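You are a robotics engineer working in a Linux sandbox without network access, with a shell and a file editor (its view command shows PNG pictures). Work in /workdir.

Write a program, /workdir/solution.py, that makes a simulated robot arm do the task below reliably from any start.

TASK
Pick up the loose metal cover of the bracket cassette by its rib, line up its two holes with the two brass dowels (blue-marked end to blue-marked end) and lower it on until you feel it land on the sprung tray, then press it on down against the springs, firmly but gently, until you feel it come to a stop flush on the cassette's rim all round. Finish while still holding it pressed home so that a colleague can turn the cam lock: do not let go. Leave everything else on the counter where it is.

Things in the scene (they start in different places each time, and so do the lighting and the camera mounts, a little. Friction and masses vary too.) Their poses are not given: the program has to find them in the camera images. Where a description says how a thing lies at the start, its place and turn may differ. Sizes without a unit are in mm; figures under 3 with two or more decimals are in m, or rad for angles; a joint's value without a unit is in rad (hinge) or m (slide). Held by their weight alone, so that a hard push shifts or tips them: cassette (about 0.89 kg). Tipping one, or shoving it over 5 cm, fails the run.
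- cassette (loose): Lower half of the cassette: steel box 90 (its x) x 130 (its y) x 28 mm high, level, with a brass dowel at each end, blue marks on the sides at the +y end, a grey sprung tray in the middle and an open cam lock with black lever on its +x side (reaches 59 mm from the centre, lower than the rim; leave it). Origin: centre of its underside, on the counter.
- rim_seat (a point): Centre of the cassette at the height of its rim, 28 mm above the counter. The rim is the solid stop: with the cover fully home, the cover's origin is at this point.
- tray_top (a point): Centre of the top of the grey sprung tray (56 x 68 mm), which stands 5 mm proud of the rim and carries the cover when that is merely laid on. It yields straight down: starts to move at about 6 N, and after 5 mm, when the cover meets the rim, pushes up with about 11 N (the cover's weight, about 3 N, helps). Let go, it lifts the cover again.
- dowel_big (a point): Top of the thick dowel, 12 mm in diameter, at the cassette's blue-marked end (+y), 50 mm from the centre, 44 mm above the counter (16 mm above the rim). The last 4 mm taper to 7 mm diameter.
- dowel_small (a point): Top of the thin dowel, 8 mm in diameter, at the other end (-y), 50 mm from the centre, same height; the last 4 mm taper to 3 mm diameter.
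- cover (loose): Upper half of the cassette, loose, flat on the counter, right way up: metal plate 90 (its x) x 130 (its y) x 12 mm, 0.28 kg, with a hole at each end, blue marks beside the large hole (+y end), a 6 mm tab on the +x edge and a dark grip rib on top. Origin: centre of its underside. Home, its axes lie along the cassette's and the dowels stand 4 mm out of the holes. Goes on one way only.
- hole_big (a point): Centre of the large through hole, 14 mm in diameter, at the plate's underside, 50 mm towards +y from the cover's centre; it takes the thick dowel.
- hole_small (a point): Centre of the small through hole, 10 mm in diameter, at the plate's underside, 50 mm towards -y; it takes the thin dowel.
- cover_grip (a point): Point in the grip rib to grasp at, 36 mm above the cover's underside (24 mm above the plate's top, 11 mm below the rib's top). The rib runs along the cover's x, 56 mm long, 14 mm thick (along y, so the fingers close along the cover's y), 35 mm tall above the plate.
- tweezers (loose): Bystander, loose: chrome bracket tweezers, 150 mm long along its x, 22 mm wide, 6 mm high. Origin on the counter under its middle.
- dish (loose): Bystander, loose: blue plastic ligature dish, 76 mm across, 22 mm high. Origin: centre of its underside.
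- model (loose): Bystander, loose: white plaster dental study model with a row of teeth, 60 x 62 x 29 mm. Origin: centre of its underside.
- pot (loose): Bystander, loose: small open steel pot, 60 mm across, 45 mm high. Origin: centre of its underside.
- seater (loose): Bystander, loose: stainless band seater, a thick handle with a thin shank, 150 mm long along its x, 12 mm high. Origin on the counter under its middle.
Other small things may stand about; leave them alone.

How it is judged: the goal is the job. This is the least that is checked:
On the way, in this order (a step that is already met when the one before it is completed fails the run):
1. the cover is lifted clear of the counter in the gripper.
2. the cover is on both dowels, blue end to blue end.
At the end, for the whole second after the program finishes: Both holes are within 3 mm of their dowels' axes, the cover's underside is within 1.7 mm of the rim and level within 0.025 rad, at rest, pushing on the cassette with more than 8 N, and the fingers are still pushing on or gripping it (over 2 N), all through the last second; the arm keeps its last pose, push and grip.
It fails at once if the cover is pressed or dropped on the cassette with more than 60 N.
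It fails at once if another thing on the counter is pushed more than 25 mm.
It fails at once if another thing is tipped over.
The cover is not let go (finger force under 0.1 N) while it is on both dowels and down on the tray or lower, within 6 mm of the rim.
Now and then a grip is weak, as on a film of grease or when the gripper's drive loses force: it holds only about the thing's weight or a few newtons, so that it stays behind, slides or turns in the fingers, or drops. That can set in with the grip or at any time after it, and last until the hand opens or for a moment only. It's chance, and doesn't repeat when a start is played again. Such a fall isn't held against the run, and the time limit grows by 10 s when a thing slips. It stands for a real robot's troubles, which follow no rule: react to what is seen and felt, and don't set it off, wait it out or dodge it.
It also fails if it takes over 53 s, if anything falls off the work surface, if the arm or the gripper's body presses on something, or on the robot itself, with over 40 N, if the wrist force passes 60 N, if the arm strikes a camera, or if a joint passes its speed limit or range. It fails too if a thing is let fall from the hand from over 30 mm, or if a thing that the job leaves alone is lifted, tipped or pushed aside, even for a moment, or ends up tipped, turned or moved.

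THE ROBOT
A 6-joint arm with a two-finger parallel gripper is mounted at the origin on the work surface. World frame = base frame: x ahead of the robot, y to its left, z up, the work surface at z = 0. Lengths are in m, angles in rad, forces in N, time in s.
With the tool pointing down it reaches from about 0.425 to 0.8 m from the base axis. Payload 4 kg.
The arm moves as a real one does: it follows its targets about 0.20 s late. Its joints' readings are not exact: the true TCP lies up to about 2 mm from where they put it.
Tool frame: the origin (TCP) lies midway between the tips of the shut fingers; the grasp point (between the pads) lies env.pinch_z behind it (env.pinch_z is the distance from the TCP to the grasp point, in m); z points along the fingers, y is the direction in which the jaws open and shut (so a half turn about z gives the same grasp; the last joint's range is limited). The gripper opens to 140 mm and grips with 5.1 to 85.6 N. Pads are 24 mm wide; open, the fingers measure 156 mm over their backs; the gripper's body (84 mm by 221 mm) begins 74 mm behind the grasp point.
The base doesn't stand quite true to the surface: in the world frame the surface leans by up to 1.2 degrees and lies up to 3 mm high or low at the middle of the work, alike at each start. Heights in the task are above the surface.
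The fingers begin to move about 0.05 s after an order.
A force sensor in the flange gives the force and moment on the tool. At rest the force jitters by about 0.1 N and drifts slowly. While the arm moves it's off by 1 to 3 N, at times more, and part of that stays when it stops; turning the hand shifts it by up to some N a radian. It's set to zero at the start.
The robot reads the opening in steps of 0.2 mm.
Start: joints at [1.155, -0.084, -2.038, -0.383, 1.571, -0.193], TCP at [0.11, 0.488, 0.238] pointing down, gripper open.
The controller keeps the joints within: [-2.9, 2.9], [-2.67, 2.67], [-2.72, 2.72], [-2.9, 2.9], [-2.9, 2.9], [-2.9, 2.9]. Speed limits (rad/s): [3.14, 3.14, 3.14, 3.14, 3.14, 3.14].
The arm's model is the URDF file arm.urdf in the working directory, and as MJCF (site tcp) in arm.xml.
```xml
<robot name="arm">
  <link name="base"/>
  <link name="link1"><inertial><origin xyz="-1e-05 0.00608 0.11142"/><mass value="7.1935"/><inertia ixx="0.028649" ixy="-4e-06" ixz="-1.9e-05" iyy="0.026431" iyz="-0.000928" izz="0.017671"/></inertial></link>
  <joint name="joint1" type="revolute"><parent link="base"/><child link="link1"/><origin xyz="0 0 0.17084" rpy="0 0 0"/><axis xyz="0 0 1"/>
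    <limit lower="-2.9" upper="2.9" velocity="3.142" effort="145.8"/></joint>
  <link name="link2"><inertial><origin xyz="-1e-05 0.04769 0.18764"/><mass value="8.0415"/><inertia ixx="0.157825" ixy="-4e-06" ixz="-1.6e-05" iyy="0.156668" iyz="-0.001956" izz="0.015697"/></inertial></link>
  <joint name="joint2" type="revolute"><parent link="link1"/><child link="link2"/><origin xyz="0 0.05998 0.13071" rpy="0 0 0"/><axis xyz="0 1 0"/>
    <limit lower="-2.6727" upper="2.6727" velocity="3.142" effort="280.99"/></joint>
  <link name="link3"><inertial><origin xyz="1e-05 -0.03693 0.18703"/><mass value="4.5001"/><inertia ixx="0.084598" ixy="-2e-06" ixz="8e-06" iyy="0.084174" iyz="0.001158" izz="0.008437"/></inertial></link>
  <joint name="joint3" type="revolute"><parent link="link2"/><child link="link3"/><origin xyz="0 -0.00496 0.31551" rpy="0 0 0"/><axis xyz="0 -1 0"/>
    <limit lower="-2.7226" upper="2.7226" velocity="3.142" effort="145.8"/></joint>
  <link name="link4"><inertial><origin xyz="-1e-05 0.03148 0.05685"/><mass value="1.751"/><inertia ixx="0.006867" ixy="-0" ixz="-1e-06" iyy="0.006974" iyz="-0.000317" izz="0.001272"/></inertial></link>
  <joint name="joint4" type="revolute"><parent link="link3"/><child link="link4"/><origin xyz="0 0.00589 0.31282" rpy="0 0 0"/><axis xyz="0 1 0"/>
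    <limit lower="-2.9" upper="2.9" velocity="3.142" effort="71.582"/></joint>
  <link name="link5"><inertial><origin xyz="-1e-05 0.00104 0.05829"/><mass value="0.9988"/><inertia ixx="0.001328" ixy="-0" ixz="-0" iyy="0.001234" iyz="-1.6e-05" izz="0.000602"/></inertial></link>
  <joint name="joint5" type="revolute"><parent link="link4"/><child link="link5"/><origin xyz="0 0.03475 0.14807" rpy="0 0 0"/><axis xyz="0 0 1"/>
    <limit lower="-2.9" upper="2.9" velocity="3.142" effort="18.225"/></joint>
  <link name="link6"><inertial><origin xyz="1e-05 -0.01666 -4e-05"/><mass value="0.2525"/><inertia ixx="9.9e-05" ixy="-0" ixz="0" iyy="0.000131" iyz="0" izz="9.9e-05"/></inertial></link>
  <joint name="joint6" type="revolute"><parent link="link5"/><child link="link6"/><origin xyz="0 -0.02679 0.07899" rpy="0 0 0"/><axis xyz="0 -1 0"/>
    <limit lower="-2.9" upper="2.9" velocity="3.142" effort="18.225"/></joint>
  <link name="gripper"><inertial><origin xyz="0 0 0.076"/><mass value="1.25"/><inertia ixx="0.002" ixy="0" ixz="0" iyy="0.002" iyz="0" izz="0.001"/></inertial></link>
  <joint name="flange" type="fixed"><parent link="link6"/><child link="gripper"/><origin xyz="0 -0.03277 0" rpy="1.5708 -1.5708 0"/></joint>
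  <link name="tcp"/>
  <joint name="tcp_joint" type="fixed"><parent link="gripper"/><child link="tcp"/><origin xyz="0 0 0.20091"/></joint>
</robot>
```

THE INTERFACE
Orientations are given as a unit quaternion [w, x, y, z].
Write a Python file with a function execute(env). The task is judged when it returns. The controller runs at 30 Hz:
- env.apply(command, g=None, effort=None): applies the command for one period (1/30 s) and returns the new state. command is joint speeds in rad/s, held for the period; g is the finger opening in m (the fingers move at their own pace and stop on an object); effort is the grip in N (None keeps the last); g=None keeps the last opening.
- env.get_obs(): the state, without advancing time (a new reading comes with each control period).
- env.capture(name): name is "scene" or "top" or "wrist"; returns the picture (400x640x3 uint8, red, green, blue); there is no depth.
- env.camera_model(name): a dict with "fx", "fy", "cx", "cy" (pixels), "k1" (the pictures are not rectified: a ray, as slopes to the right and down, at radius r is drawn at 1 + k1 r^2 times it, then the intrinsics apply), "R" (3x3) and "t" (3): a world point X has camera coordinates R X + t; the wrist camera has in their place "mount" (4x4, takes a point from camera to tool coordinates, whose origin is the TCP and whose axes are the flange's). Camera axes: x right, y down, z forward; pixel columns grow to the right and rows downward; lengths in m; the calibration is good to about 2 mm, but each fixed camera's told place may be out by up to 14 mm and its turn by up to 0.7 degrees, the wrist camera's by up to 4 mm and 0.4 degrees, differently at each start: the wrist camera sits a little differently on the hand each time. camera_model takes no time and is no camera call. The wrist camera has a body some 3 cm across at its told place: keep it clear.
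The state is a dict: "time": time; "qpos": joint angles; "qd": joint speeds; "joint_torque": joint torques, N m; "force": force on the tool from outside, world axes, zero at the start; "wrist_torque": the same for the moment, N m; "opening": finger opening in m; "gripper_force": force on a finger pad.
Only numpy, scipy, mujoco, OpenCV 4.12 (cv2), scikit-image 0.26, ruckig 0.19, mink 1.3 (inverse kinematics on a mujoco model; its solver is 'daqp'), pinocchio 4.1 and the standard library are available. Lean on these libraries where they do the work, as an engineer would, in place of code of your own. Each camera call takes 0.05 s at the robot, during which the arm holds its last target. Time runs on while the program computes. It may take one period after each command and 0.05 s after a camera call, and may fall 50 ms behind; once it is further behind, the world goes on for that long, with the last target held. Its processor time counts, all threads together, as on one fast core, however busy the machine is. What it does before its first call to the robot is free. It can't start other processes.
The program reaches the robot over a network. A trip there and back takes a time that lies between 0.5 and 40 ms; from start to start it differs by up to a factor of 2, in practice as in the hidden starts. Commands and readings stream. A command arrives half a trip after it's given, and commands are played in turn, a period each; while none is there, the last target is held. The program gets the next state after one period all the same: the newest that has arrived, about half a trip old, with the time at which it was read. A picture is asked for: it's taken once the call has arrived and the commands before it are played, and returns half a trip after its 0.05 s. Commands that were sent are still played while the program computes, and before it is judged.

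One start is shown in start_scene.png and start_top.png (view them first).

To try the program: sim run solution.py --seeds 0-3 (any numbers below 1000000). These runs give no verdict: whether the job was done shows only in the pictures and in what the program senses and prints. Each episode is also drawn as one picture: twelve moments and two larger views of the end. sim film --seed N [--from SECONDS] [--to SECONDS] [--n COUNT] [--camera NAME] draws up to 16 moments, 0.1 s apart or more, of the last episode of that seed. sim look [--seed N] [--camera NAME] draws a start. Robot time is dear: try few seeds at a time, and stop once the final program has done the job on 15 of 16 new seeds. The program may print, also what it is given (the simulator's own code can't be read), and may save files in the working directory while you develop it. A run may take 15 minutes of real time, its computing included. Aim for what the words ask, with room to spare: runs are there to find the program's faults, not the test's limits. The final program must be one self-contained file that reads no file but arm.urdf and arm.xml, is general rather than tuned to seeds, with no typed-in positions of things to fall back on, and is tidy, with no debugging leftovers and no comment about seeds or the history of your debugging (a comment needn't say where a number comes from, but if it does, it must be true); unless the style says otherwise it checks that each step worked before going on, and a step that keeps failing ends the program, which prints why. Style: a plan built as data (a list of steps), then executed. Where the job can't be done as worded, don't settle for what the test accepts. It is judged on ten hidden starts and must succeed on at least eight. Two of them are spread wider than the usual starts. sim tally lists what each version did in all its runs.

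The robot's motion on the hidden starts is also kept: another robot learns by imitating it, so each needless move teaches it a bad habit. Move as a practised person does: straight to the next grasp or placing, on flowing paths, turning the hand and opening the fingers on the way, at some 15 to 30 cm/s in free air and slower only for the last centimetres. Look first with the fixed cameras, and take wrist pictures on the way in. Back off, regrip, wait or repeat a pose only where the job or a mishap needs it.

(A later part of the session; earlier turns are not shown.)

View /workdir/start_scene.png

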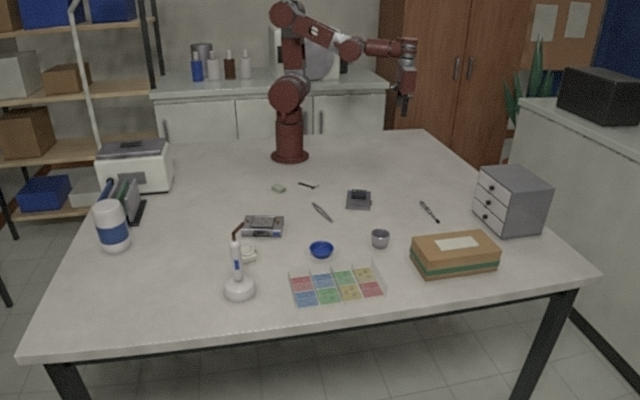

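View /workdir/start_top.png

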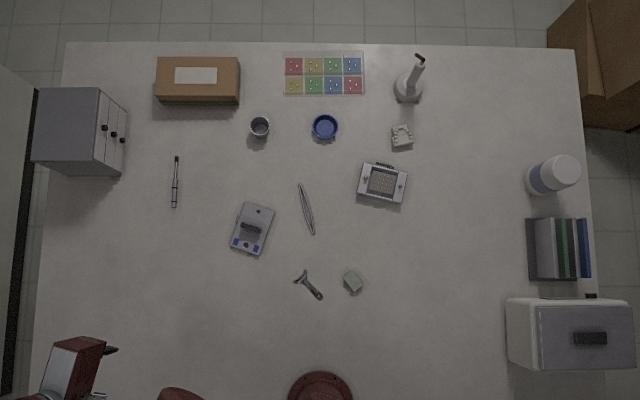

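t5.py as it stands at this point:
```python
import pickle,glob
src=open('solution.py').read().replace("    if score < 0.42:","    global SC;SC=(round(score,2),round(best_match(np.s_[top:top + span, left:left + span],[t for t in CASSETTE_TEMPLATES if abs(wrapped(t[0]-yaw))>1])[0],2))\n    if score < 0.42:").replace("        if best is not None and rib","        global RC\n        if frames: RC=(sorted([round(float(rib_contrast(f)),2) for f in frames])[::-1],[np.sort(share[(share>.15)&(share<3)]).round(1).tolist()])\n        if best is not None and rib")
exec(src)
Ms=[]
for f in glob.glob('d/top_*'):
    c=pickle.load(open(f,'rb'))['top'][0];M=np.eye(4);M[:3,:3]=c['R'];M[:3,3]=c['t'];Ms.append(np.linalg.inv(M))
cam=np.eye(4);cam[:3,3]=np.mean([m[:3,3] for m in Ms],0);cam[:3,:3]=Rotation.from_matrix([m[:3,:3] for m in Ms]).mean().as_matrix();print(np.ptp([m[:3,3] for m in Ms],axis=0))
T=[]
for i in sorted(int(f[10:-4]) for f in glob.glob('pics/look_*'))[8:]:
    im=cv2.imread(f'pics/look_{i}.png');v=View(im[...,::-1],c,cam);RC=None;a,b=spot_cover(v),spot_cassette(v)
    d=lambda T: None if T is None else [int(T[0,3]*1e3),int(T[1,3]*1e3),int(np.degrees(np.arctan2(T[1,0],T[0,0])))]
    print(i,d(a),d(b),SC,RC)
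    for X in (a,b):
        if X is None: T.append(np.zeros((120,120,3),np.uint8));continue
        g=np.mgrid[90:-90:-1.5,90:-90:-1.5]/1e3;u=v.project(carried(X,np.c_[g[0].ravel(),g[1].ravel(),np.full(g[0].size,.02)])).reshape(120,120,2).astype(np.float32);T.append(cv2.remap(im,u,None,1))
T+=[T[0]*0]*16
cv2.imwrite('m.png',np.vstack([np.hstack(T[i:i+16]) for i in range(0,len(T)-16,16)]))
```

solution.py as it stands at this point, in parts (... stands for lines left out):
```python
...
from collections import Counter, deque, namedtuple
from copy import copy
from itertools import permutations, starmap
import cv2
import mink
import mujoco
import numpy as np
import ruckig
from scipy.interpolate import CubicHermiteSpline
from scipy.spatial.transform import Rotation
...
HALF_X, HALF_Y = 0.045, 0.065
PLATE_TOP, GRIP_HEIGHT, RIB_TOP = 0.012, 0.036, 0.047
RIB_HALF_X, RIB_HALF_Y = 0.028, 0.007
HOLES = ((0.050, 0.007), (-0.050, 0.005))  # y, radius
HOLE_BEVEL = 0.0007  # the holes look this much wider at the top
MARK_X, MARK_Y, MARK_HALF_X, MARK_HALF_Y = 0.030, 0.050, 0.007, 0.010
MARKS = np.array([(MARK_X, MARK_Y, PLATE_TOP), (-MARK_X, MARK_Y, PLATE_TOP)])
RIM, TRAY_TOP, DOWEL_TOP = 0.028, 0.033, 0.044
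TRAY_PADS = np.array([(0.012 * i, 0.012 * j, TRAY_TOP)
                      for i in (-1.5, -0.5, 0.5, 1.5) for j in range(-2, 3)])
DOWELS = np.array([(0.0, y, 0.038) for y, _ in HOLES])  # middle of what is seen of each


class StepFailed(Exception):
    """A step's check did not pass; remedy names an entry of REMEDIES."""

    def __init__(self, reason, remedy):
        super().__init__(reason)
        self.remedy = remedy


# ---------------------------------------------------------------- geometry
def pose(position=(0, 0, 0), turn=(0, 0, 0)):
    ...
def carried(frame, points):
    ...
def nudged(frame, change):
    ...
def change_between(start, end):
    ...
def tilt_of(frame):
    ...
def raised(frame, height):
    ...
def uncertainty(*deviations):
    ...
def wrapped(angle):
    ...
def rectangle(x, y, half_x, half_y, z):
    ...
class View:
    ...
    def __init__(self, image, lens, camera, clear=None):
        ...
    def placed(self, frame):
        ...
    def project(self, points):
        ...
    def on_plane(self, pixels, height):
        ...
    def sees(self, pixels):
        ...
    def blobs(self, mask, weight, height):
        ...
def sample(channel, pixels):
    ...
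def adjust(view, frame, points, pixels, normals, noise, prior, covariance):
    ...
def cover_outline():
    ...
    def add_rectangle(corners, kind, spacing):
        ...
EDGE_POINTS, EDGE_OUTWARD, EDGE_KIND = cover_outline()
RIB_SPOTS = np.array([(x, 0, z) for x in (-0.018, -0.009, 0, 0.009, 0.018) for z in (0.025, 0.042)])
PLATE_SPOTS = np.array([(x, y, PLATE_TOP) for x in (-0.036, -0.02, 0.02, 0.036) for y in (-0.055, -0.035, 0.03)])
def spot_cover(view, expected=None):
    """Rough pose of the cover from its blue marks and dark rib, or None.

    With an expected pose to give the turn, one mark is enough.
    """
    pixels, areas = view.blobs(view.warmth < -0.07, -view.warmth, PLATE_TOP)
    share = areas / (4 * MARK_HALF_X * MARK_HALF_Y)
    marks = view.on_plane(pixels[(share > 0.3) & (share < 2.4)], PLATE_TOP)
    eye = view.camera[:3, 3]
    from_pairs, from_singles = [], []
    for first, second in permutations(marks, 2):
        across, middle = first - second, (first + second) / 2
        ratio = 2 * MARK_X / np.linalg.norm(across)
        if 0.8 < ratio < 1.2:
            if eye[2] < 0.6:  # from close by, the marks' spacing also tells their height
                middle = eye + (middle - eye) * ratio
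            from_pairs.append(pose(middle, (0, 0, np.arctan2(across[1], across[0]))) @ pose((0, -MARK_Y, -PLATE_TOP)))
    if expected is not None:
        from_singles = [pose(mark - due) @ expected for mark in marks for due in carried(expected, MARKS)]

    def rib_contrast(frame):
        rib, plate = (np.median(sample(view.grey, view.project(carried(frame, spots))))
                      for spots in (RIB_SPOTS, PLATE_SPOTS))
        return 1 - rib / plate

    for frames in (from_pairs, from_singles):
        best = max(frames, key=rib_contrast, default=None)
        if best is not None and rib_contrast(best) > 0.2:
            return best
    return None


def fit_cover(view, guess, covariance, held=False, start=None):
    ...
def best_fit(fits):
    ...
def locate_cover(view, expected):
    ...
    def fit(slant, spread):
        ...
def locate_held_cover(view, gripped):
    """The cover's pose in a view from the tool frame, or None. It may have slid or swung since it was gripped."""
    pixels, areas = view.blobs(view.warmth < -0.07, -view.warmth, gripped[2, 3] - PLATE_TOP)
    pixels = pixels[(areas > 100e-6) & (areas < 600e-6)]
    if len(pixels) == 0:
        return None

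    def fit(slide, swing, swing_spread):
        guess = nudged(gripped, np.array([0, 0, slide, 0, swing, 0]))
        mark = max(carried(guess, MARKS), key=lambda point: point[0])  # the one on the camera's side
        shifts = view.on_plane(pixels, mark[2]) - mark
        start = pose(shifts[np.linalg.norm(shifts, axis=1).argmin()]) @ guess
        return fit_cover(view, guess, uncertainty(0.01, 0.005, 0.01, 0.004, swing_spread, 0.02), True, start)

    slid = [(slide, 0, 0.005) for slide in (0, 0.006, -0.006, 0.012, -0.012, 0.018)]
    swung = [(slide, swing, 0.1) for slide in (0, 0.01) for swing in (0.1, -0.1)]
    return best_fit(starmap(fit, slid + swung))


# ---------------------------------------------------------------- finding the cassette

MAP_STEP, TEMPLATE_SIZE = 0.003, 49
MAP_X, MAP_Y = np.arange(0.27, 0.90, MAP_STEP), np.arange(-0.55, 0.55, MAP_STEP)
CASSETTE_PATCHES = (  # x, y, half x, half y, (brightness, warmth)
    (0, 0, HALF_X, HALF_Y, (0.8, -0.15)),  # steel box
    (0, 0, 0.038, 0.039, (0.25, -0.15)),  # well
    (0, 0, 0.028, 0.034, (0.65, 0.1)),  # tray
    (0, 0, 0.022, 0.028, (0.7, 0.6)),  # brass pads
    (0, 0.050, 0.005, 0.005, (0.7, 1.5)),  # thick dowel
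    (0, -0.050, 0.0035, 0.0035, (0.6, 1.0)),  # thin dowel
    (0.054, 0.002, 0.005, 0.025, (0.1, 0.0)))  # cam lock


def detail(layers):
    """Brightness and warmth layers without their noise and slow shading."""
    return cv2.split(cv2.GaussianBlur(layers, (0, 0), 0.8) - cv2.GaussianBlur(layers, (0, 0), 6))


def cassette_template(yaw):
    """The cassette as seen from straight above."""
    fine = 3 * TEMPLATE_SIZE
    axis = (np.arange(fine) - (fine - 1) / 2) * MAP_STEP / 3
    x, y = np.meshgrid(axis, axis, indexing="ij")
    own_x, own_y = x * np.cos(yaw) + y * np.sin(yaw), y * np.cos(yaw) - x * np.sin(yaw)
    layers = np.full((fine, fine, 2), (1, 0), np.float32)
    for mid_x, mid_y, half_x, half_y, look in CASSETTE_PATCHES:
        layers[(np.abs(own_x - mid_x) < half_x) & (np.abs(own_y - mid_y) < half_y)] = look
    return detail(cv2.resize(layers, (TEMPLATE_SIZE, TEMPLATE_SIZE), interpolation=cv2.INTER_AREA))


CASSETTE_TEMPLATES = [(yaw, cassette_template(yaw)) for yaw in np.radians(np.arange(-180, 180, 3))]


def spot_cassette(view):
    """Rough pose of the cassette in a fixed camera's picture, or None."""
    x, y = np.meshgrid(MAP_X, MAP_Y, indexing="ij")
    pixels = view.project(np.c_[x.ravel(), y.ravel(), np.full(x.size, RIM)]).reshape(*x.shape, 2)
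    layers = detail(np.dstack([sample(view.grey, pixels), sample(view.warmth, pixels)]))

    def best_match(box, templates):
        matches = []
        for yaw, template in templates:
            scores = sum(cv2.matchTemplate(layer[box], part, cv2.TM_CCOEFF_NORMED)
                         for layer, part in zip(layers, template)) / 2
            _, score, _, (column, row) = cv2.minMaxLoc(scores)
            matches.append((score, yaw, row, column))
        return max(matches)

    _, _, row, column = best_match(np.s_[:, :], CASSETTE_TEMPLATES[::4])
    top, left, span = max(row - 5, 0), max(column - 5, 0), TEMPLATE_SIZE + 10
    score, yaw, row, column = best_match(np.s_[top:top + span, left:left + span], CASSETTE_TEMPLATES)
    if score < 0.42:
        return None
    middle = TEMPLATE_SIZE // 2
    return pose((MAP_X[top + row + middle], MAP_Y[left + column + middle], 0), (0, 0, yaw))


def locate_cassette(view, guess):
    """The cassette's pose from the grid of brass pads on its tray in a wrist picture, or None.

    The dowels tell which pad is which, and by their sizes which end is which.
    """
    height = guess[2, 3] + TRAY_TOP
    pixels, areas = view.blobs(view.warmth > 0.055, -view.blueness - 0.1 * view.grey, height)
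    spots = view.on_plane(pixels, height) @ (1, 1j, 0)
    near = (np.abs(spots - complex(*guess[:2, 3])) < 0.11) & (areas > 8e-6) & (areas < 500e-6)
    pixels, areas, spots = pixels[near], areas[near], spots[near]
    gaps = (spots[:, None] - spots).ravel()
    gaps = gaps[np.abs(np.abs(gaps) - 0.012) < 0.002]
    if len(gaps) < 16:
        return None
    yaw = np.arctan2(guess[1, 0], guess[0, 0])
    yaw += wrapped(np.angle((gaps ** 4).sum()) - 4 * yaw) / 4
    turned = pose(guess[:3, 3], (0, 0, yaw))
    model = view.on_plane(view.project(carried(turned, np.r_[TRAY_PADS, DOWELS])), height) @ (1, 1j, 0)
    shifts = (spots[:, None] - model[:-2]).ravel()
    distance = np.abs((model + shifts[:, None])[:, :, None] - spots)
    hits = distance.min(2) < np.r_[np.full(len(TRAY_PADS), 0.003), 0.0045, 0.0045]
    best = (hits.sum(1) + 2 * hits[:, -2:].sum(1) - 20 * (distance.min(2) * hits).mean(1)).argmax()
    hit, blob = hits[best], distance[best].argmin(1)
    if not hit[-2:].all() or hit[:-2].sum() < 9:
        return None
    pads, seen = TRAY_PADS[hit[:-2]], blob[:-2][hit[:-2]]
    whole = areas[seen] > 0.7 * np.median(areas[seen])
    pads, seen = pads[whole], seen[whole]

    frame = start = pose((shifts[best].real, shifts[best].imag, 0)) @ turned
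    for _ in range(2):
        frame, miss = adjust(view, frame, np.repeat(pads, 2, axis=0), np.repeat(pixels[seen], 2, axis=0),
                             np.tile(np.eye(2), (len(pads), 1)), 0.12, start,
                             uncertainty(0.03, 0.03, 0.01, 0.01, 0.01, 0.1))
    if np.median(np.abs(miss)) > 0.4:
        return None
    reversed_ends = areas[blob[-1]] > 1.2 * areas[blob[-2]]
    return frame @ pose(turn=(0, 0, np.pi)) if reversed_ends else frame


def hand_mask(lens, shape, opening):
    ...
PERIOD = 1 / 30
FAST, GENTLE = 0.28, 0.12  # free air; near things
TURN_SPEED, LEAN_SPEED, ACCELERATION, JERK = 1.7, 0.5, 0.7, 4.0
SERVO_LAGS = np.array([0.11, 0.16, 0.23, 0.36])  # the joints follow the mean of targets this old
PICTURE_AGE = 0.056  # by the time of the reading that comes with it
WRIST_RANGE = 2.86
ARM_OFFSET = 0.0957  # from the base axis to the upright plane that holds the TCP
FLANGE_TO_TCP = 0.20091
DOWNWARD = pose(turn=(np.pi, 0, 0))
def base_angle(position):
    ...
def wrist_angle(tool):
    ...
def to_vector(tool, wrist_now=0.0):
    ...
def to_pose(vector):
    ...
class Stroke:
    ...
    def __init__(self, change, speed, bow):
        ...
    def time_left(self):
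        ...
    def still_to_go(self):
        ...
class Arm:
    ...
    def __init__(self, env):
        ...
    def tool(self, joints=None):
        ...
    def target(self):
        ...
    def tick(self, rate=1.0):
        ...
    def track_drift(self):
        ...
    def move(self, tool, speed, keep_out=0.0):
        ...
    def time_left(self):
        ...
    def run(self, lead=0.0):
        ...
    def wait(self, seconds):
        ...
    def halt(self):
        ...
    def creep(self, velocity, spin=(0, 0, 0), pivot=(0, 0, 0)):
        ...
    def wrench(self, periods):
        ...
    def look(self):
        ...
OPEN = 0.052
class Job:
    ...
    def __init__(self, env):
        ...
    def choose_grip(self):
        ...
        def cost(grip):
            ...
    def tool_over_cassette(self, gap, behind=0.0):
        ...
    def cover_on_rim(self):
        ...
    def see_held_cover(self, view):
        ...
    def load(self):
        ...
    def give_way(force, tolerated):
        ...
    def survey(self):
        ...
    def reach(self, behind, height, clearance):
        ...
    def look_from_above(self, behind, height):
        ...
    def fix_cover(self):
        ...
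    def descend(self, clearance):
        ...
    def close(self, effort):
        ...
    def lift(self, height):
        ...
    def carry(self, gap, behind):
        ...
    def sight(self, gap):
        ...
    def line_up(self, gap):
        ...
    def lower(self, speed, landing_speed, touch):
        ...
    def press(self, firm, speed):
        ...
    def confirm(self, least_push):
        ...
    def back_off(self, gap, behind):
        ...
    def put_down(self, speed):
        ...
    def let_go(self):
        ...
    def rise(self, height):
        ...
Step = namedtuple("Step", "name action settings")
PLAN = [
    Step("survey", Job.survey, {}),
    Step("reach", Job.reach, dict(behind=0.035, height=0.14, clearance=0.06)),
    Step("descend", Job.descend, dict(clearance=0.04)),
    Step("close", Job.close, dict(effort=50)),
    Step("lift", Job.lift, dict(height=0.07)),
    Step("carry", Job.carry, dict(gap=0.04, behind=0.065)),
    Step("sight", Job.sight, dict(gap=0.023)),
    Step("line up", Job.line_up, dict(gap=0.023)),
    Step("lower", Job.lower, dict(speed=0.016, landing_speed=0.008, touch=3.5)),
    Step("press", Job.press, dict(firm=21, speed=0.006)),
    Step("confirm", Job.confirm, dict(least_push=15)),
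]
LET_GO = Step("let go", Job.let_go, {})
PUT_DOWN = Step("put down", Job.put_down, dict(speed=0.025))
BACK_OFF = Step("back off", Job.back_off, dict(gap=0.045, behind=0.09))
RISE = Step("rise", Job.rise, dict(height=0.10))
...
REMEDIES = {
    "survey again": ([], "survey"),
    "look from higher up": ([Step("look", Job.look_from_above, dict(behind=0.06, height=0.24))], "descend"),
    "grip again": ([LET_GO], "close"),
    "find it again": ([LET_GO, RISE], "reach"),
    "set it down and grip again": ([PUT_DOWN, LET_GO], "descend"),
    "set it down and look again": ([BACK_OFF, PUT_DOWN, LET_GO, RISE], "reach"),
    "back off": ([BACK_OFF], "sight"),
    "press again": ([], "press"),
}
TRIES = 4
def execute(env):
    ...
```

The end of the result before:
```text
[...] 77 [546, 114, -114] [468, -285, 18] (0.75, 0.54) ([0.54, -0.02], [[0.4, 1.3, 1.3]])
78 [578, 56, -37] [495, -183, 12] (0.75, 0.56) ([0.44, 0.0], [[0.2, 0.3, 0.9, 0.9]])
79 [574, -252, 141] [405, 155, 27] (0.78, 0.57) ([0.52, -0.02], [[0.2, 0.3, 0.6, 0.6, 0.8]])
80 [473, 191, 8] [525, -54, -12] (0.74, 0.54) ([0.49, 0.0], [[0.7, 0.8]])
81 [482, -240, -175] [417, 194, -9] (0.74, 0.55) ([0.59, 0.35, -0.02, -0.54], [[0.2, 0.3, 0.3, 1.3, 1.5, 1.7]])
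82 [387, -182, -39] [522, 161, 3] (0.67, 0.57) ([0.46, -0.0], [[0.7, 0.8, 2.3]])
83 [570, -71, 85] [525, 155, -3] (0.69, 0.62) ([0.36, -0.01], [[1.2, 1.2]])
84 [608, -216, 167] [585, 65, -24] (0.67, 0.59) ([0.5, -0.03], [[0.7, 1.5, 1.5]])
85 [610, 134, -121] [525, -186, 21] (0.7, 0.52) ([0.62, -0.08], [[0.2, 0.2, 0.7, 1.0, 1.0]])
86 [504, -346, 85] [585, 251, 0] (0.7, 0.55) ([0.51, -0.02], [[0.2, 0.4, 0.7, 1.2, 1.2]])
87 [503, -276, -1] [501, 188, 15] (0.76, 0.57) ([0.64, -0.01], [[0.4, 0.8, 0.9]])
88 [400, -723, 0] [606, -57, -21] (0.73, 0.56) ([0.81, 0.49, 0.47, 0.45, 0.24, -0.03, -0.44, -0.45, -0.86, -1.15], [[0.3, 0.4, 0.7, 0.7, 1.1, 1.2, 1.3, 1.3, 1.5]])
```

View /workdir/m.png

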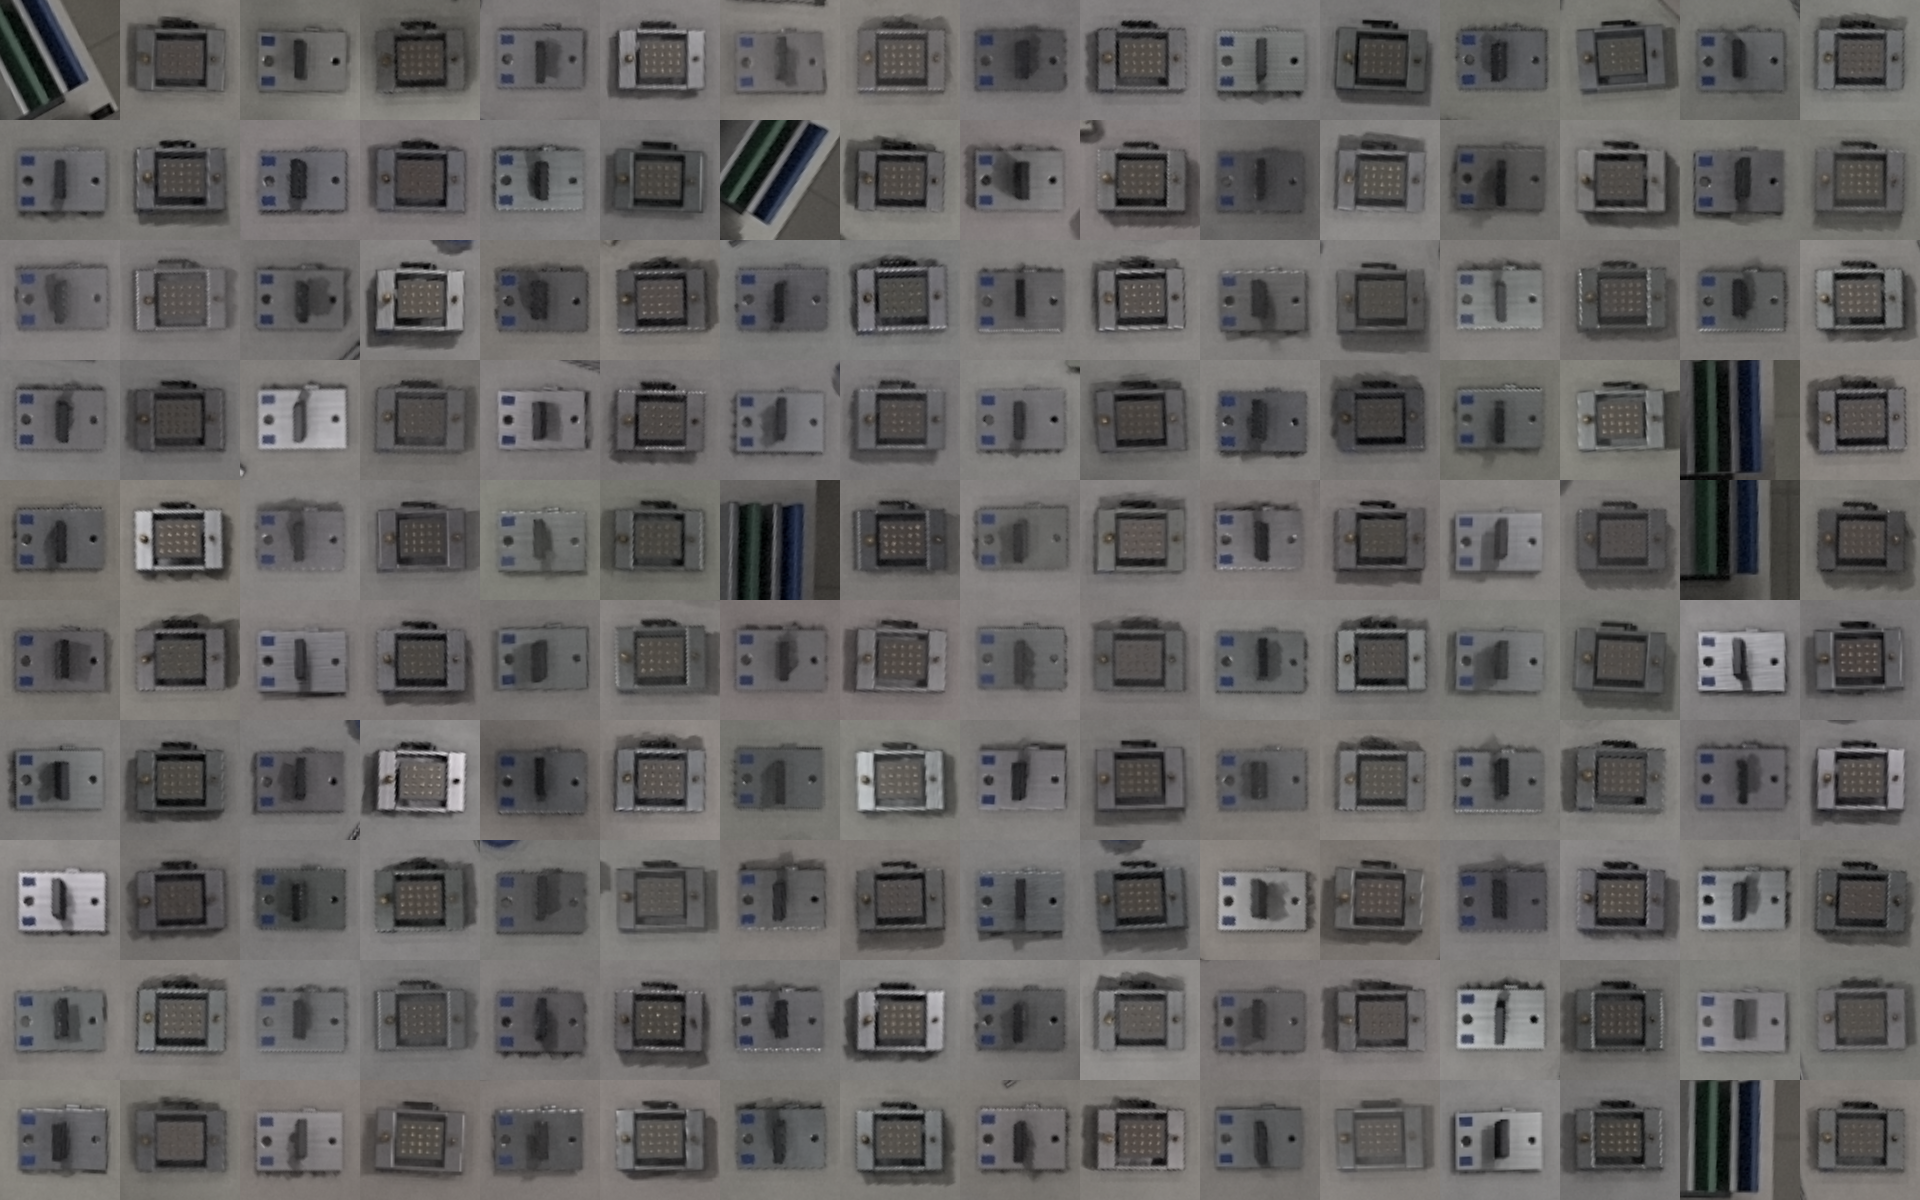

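```bash
cd /workdir; python - <<'E'
exec(open('ed.py').read())
between("    pixels, areas = view.blobs(view.warmth < -0.07, -view.warmth, PLATE_TOP)","    eye = view.camera[:3, 3]\n    from_pairs",'''    pixels, areas = view.blobs(view.warmth < BLUE, -view.warmth, PLATE_TOP)
    share = areas / (4 * MARK_HALF_X * MARK_HALF_Y)
    marks = view.on_plane(pixels[(share > 0.25) & (share < 2.4)], PLATE_TOP)
    marks = marks[((marks[:, :2] > WORK_AREA[0]) & (marks[:, :2] < WORK_AREA[1])).all(1)]
''')
rep("view.blobs(view.warmth < -0.07, -view.warmth, gripped","view.blobs(view.warmth < BLUE, -view.warmth, gripped")
rep("view.warmth > 0.055","view.warmth > BRASS")
rep('''

class StepFailed''','''BLUE, BRASS = -0.065, 0.055  # limits of warmth: red less blue, over brightness
WORK_AREA = ((0.25, -0.55), (0.90, 0.55))  # corners of the part of the counter that is searched


class StepFailed''')
rep("np.arange(0.27, 0.90, MAP_STEP), np.arange(-0.55, 0.55, MAP_STEP)","(np.arange(low, high, MAP_STEP) for low, high in zip(*WORK_AREA))")
between("        rib, plate = (np.median(","    for frames in",'''        rib, plate = (sample(view.grey, view.project(carried(frame, spots))) for spots in (RIB_SPOTS, PLATE_SPOTS))
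        return 1 - np.median(rib) / max(np.percentile(plate, 30), 1)

''')
rep("    (0, 0, HALF_X, HALF_Y, (0.8, -0.15)),  # steel box\n","")
rep('''def cassette_template(yaw):
    """The cassette as seen from straight above."""''','''def cassette_template(yaw, shine):
    """The cassette as seen from straight above, its steel shine times as bright as the counter."""''')
rep("in CASSETTE_PATCHES:","in ((0, 0, HALF_X, HALF_Y, (shine, -0.15)), *CASSETTE_PATCHES):")
rep("CASSETTE_TEMPLATES = [(yaw, cassette_template(yaw)) for yaw in np.radians(np.arange(-180, 180, 3))]",'''COARSE_TEMPLATES = [(yaw, cassette_template(yaw, 0.95)) for yaw in np.radians(np.arange(-180, 180, 12))]
FINE_TEMPLATES = [(yaw, cassette_template(yaw, shine))
                  for yaw in np.radians(np.arange(-180, 180, 3)) for shine in (0.8, 1.25)]''')
rep("CASSETTE_TEMPLATES[::4]","COARSE_TEMPLATES")
rep("left + span], CASSETTE_TEMPLATES)","left + span], FINE_TEMPLATES)")
rep("# x, y, half x, half y, (brightness, warmth)","# on the steel box: x, y, half x, half y, (brightness, warmth)")
save()
E
sed -i "s/CASSETTE_TEMPLATES/FINE_TEMPLATES/; s/>1\])\[0\],2))/>1])[0],2),round(best_match(np.s_[:,:],COARSE_TEMPLATES)[0],2));L2=[l.copy() for l in layers]\\\\n    for l in layers: l[top+10:top+span-10,left+10:left+span-10]*=.01\\\\n    SC+=(round(best_match(np.s_[:,:],COARSE_TEMPLATES)[0],2),)/" t5.py; python t5.py | cut -c1-120
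```

View /workdir/m.png

```text
[0.04665757 0.03021266 0.02846224]
9 [606, -331, -23] [460, 131, 6] (0.78, 0.55, 0.71, 0.42) ([0.62, -0.3], [[0.9, 1.3, 1.4, 2.6]])
10 [540, -101, -86] [511, 80, 21] (0.84, 0.6, 0.81, 0.46) ([0.61, -0.09], [[0.2, 1.0, 1.1]])
11 [597, 130, -159] [418, -234, -9] (0.8, 0.73, 0.7, 0.36) ([0.5, -0.05], [[0.8, 0.9]])
12 [487, 329, 85] [604, -141, -24] (0.74, 0.58, 0.77, 0.35) ([0.39, -0.08], [[0.9, 0.9]])
13 [496, 187, 130] [574, -201, -21] (0.72, 0.6, 0.72, 0.51) ([0.44, -0.11], [[0.2, 0.3, 0.3, 1.3, 1.3]])
14 [539, 71, 28] [475, -210, 3] (0.73, 0.58, 0.73, 0.48) ([0.44, -0.08], [[0.8, 0.9]])
15 [650, -184, -142] [679, 62, -3] (0.69, 0.57, 0.69, 0.39) ([0.56, -0.06], [[0.2, 0.5, 1.0, 1.5, 1.6]])
16 [582, 87, -38] [562, -195, 15] (0.79, 0.62, 0.79, 0.36) ([0.59, -0.1], [[1.2, 1.2]])
17 [377, 154, 20] [583, -285, -9] (0.72, 0.63, 0.7, 0.37) ([0.54, -0.11], [[1.2, 1.3]])
18 [625, -208, -111] [580, 143, -12] (0.77, 0.61, 0.78, 0.37) ([0.61, -0.06], [[0.2, 0.3, 1.4, 1.4, 1.6]])
19 [537, -114, 75] [403, 218, 3] (0.78, 0.61, 0.76, 0.39) ([0.58, -0.2], [[0.2, 0.2, 0.5, 0.9, 1.2]])
20 [628, 87, 142] [454, -144, 9] (0.78, 0.62, 0.8, 0.4) ([0.45, -0.18], [[0.2, 0.2, 0.3, 0.5, 1.2, 1.4, 1.7, 2.5]])
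21 [582, 167, 130] [616, -36, -27] (0.79, 0.69, 0.73, 0.36) ([0.64, -0.44], [[0.2, 1.2, 1.2]])
22 [433, 205, 77] [490, -231, 6] (0.79, 0.64, 0.76, 0.38) ([0.47, -0.07], [[1.1, 1.2]])
23 [465, -368, 99] [451, 245, 12] (0.77, 0.66, 0.72, 0.41) ([0.64, -0.19], [[0.2, 0.2, 0.3, 1.2, 1.3]])
24 [638, -263, 6] [466, 95, 21] (0.76, 0.64, 0.75, 0.38) ([0.53, -0.15], [[0.3, 0.4, 0.4, 1.4, 1.4, 1.5]])
25 [582, 221, -103] [502, -273, 29] (0.77, 0.59, 0.69, 0.45) ([0.4, -0.43], [[1.1, 1.2]])
26 [411, 279, -144] [646, -162, -6] (0.73, 0.67, 0.58, 0.37) ([0.53, -0.08], [[0.2, 0.4, 0.5, 0.9, 1.0]])
27 [642, -173, -112] [643, 146, -15] (0.75, 0.55, 0.73, 0.35) ([0.48, -0.68], [[0.2, 0.7, 1.6, 1.7, 1.9]])
28 [597, 55, -121] [607, -276, -21] (0.8, 0.66, 0.73, 0.52) ([0.61, -0.16], [[0.2, 0.2, 0.2, 0.4, 0.4, 0.6, 1.3, 1.3]])
29 [464, 130, 43] [601, -162, 9] (0.8, 0.65, 0.8, 0.49) ([0.67, -0.09], [[0.2, 1.1, 1.2, 1.2, 1.3]])
30 [528, 311, -9] [616, -87, 6] (0.71, 0.58, 0.63, 0.44) ([0.45, -0.02], [[0.9, 1.0]])
31 [520, 172, -159] [553, -333, -15] (0.63, 0.56, 0.63, 0.35) ([0.39, -0.08], [[0.6, 0.9]])
32 [462, -215, -117] [556, 158, -18] (0.8, 0.73, 0.68, 0.4) ([0.57, -0.05], [[0.7, 1.2, 1.3, 1.3, 1.8]])
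33 [608, -89, 118] [472, 263, 15] (0.76, 0.55, 0.71, 0.4) ([0.53, -0.1], [[0.2, 0.2, 0.9, 1.0]])
34 [442, 319, -63] [592, -249, -15] (0.72, 0.59, 0.7, 0.4) ([0.48, -0.1], [[0.7, 0.7]])
35 [573, 117, -81] [493, -222, 29] (0.75, 0.66, 0.69, 0.33) ([0.54, -0.05], [[0.7, 0.8]])
36 [588, 226, 54] [493, -276, 24] (0.8, 0.71, 0.78, 0.46) ([0.52, -0.24], [[0.9, 0.9]])
37 [489, -80, -138] [538, 272, -6] (0.79, 0.61, 0.73, 0.47) ([0.52, -0.04], [[0.4, 0.5, 0.9, 1.2, 1.2, 1.4]])
38 [536, -235, -108] [541, 263, 24] (0.75, 0.56, 0.72, 0.44) ([0.52, -0.06], [[0.2, 0.3, 0.3, 0.4, 0.4, 0.8, 1.6, 1.7, 2
39 [418, -275, 107] [478, 155, -6] (0.76, 0.64, 0.67, 0.37) ([0.6, -0.1], [[0.3, 0.4, 0.5, 1.3, 1.3, 1.4, 1.6]])
40 [437, 288, 150] [568, -183, -21] (0.76, 0.62, 0.74, 0.37) ([0.5, -0.16], [[0.2, 0.2, 0.4, 1.8, 1.8]])
41 [479, -174, 112] [502, 260, 24] (0.78, 0.74, 0.67, 0.36) ([0.54, -0.22], [[0.2, 1.6, 1.7]])
42 [474, 105, -109] [580, -243, -3] (0.73, 0.55, 0.71, 0.35) ([0.41, -0.05], [[0.2, 0.9, 0.9, 1.0, 1.0, 1.4]])
43 [501, -151, -97] [388, 284, 18] (0.76, 0.57, 0.72, 0.4) ([0.39, -0.05], [[0.2, 0.2, 0.5, 0.7, 0.8, 1.0, 2.4]])
44 [510, 202, 176] [532, -333, 29] (0.76, 0.59, 0.68, 0.38) ([0.45, -0.31], [[0.2, 0.2, 0.3, 1.3, 1.3]])
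45 [669, 137, -117] [616, -315, -6] (0.7, 0.54, 0.67, 0.49) ([0.45, -0.26], [[1.0, 1.1]])
46 [547, 262, 169] [601, -336, 9] (0.71, 0.59, 0.71, 0.35) ([0.61, -0.12], [[0.2, 0.2, 1.0, 1.1]])
47 [546, 290, 93] [649, -117, 27] (0.69, 0.55, 0.64, 0.39) ([0.46, -0.19], [[0.8, 0.8]])
48 [670, 82, -112] [457, -147, -24] (0.74, 0.61, 0.71, 0.35) ([0.43, -0.1], [[0.2, 0.7, 0.9, 0.9]])
49 [482, -198, 14] [454, 149, -18] (0.8, 0.62, 0.72, 0.37) ([0.6, -0.16], [[0.2, 0.4, 0.5, 1.4, 1.4, 2.0, 2.8]])
50 [527, 153, -1] [523, -60, -15] (0.79, 0.69, 0.73, 0.37) ([0.5, -0.07], [[0.2, 1.1, 1.1]])
51 [526, -319, 173] [643, 194, 27] (0.76, 0.57, 0.73, 0.39) ([0.51, -0.23], [[0.9, 1.0]])
52 [545, 111, 138] [568, -105, 12] (0.79, 0.67, 0.73, 0.32) ([0.54, -0.2], [[1.1, 1.2]])
53 [496, -282, 130] [538, 230, -21] (0.76, 0.54, 0.73, 0.47) ([0.37, -0.04], [[1.1, 1.1]])
54 [552, 123, 54] [460, -228, -18] (0.85, 0.7, 0.73, 0.37) ([0.62, -0.11], [[0.2, 0.2, 0.4, 0.7, 0.9, 0.9, 1.3, 1.4]])
55 [516, 113, 96] [499, -219, 0] (0.71, 0.57, 0.72, 0.42) ([0.48, -0.35], [[0.3, 0.7, 1.0, 1.0, 1.1, 1.7]])
56 [533, -279, -95] [580, 188, 6] (0.74, 0.66, 0.7, 0.47) ([0.52, -0.03], [[0.2, 0.2, 0.4, 0.6, 0.7, 0.7]])
57 [476, -237, 46] [439, 128, 12] (0.74, 0.66, 0.74, 0.41) ([0.53, -0.49], [[0.2, 0.2, 0.2, 0.2, 0.4, 0.9, 1.1, 1.3]])
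58 [598, 44, 19] [526, -291, 12] (0.79, 0.69, 0.68, 0.43) ([0.49, -0.3], [[1.0, 1.2]])
59 [526, 242, 33] [520, -231, -9] (0.8, 0.65, 0.78, 0.44) ([0.69, -0.02], [[0.2, 0.3, 0.4, 1.6, 1.7]])
60 [637, -182, 135] [538, 296, 9] (0.77, 0.71, 0.64, 0.38) ([0.43, -0.14], [[0.2, 0.5, 0.7, 0.9, 1.0, 1.2, 1.2]])
61 [490, -251, -175] [517, 296, 3] (0.78, 0.67, 0.73, 0.37) ([0.64, -0.06], [[0.2, 0.3, 0.4, 0.4, 1.0, 1.1, 1.5]])
62 [604, 224, -53] [571, -243, 21] (0.76, 0.61, 0.74, 0.37) ([0.43, -0.05], [[1.2, 1.3]])
63 [654, 63, 55] [625, -189, -12] (0.71, 0.54, 0.71, 0.35) ([0.61, -0.15], [[0.2, 0.2, 0.2, 0.2, 0.3, 1.0, 1.2, 2.8]])
64 [485, 296, -138] [583, -30, 9] (0.83, 0.75, 0.72, 0.37) ([0.63, -0.08], [[0.2, 0.4, 0.6, 0.8, 1.1, 1.1, 1.2]])
65 [501, -336, -113] [427, 275, -21] (0.75, 0.62, 0.75, 0.41) ([0.55, -0.06], [[0.2, 0.5, 0.6, 0.7, 0.8, 0.8, 1.6]])
66 [572, -96, -151] [484, 149, -18] (0.8, 0.58, 0.74, 0.41) ([0.5, -0.2], [[0.2, 1.3, 1.4]])
67 [611, -245, -25] [664, 203, 3] (0.7, 0.59, 0.65, 0.37) ([0.36, -0.07], [[1.0, 1.1]])
68 [484, -226, 171] [550, 116, -12] (0.74, 0.61, 0.75, 0.38) ([0.49, -0.06], [[1.3, 1.5, 2.0]])
69 [545, -57, -7] [625, 227, -12] (0.74, 0.63, 0.74, 0.4) ([0.53, -0.09], [[0.2, 0.7, 1.2, 1.3, 2.2]])
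70 [598, -281, -120] [574, 146, 9] (0.71, 0.64, 0.68, 0.35) ([0.56, -0.08], [[0.2, 0.4, 0.7, 0.7, 0.7, 0.8, 0.9]])
71 [567, -163, -103] [583, 113, 15] (0.73, 0.65, 0.7, 0.39) ([0.49, -0.07], [[0.4, 0.5, 1.4, 1.5, 1.8]])
72 [550, 213, -70] [610, -165, 21] (0.73, 0.59, 0.68, 0.32) ([0.5, -0.06], [[0.2, 0.2, 0.2, 0.7, 1.0]])
73 [611, 171, 83] [604, -249, -18] (0.79, 0.65, 0.75, 0.38) ([0.56, -0.1], [[0.2, 0.2, 0.4, 1.1, 1.3, 1.4]])
74 [509, 131, -25] [493, -267, 24] (0.76, 0.56, 0.78, 0.53) ([0.44, -0.06], [[0.7, 0.9]])
75 [522, -192, -27] [508, 140, -15] (0.76, 0.68, 0.73, 0.42) ([0.48, -0.06], [[0.3, 0.9, 1.2, 1.2]])
76 [544, 55, 80] [412, -294, -18] (0.8, 0.75, 0.65, 0.39) ([0.58, -0.15], [[0.2, 0.5, 1.1, 1.1, 2.3]])
77 [546, 114, -114] [469, -285, 18] (0.76, 0.59, 0.7, 0.42) ([0.53, -0.18], [[0.3, 1.3, 1.3, 1.6, 1.7]])
78 [578, 56, -37] [493, -183, 12] (0.76, 0.59, 0.78, 0.38) ([0.44, -0.18], [[0.3, 0.3, 0.3, 0.5, 1.0, 1.0]])
79 [574, -252, 141] [403, 155, 27] (0.77, 0.58, 0.75, 0.38) ([0.51, -0.08], [[0.2, 0.2, 0.2, 0.3, 0.5, 0.6, 0.6, 0.8, 0.
80 [473, 191, 8] [526, -54, -12] (0.83, 0.67, 0.8, 0.48) ([0.48, -0.02], [[0.8, 0.8]])
81 [482, -240, -175] [415, 191, -9] (0.75, 0.56, 0.72, 0.37) ([0.57, -0.04], [[0.9, 1.6, 1.8, 2.1]])
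82 [387, -182, -39] [520, 161, 0] (0.68, 0.61, 0.7, 0.34) ([0.44, -0.08], [[0.8, 0.9, 2.8]])
83 [570, -71, 85] [526, 155, -3] (0.75, 0.7, 0.69, 0.35) ([0.35, -0.21], [[1.4, 1.4]])
84 [608, -216, 168] [586, 68, -24] (0.77, 0.71, 0.73, 0.36) ([0.48, -0.07], [[0.2, 0.6, 1.0, 1.6, 1.6]])
85 [610, 134, -121] [526, -186, 21] (0.81, 0.67, 0.74, 0.29) ([0.62, -0.12], [[0.2, 0.2, 0.2, 0.4, 0.5, 0.8, 1.0, 1.0]])
86 [504, -346, 85] [586, 251, 3] (0.71, 0.56, 0.72, 0.37) ([0.5, -0.08], [[1.3, 1.3, 1.9, 2.2]])
87 [503, -276, -1] [502, 188, 15] (0.76, 0.57, 0.74, 0.39) ([0.63, -0.32], [[0.2, 0.7, 0.8, 0.9]])
88 [452, 142, 109] [604, -57, -21] (0.72, 0.58, 0.72, 0.34) ([0.48, -0.15], [[0.8, 1.3, 1.4]])
```

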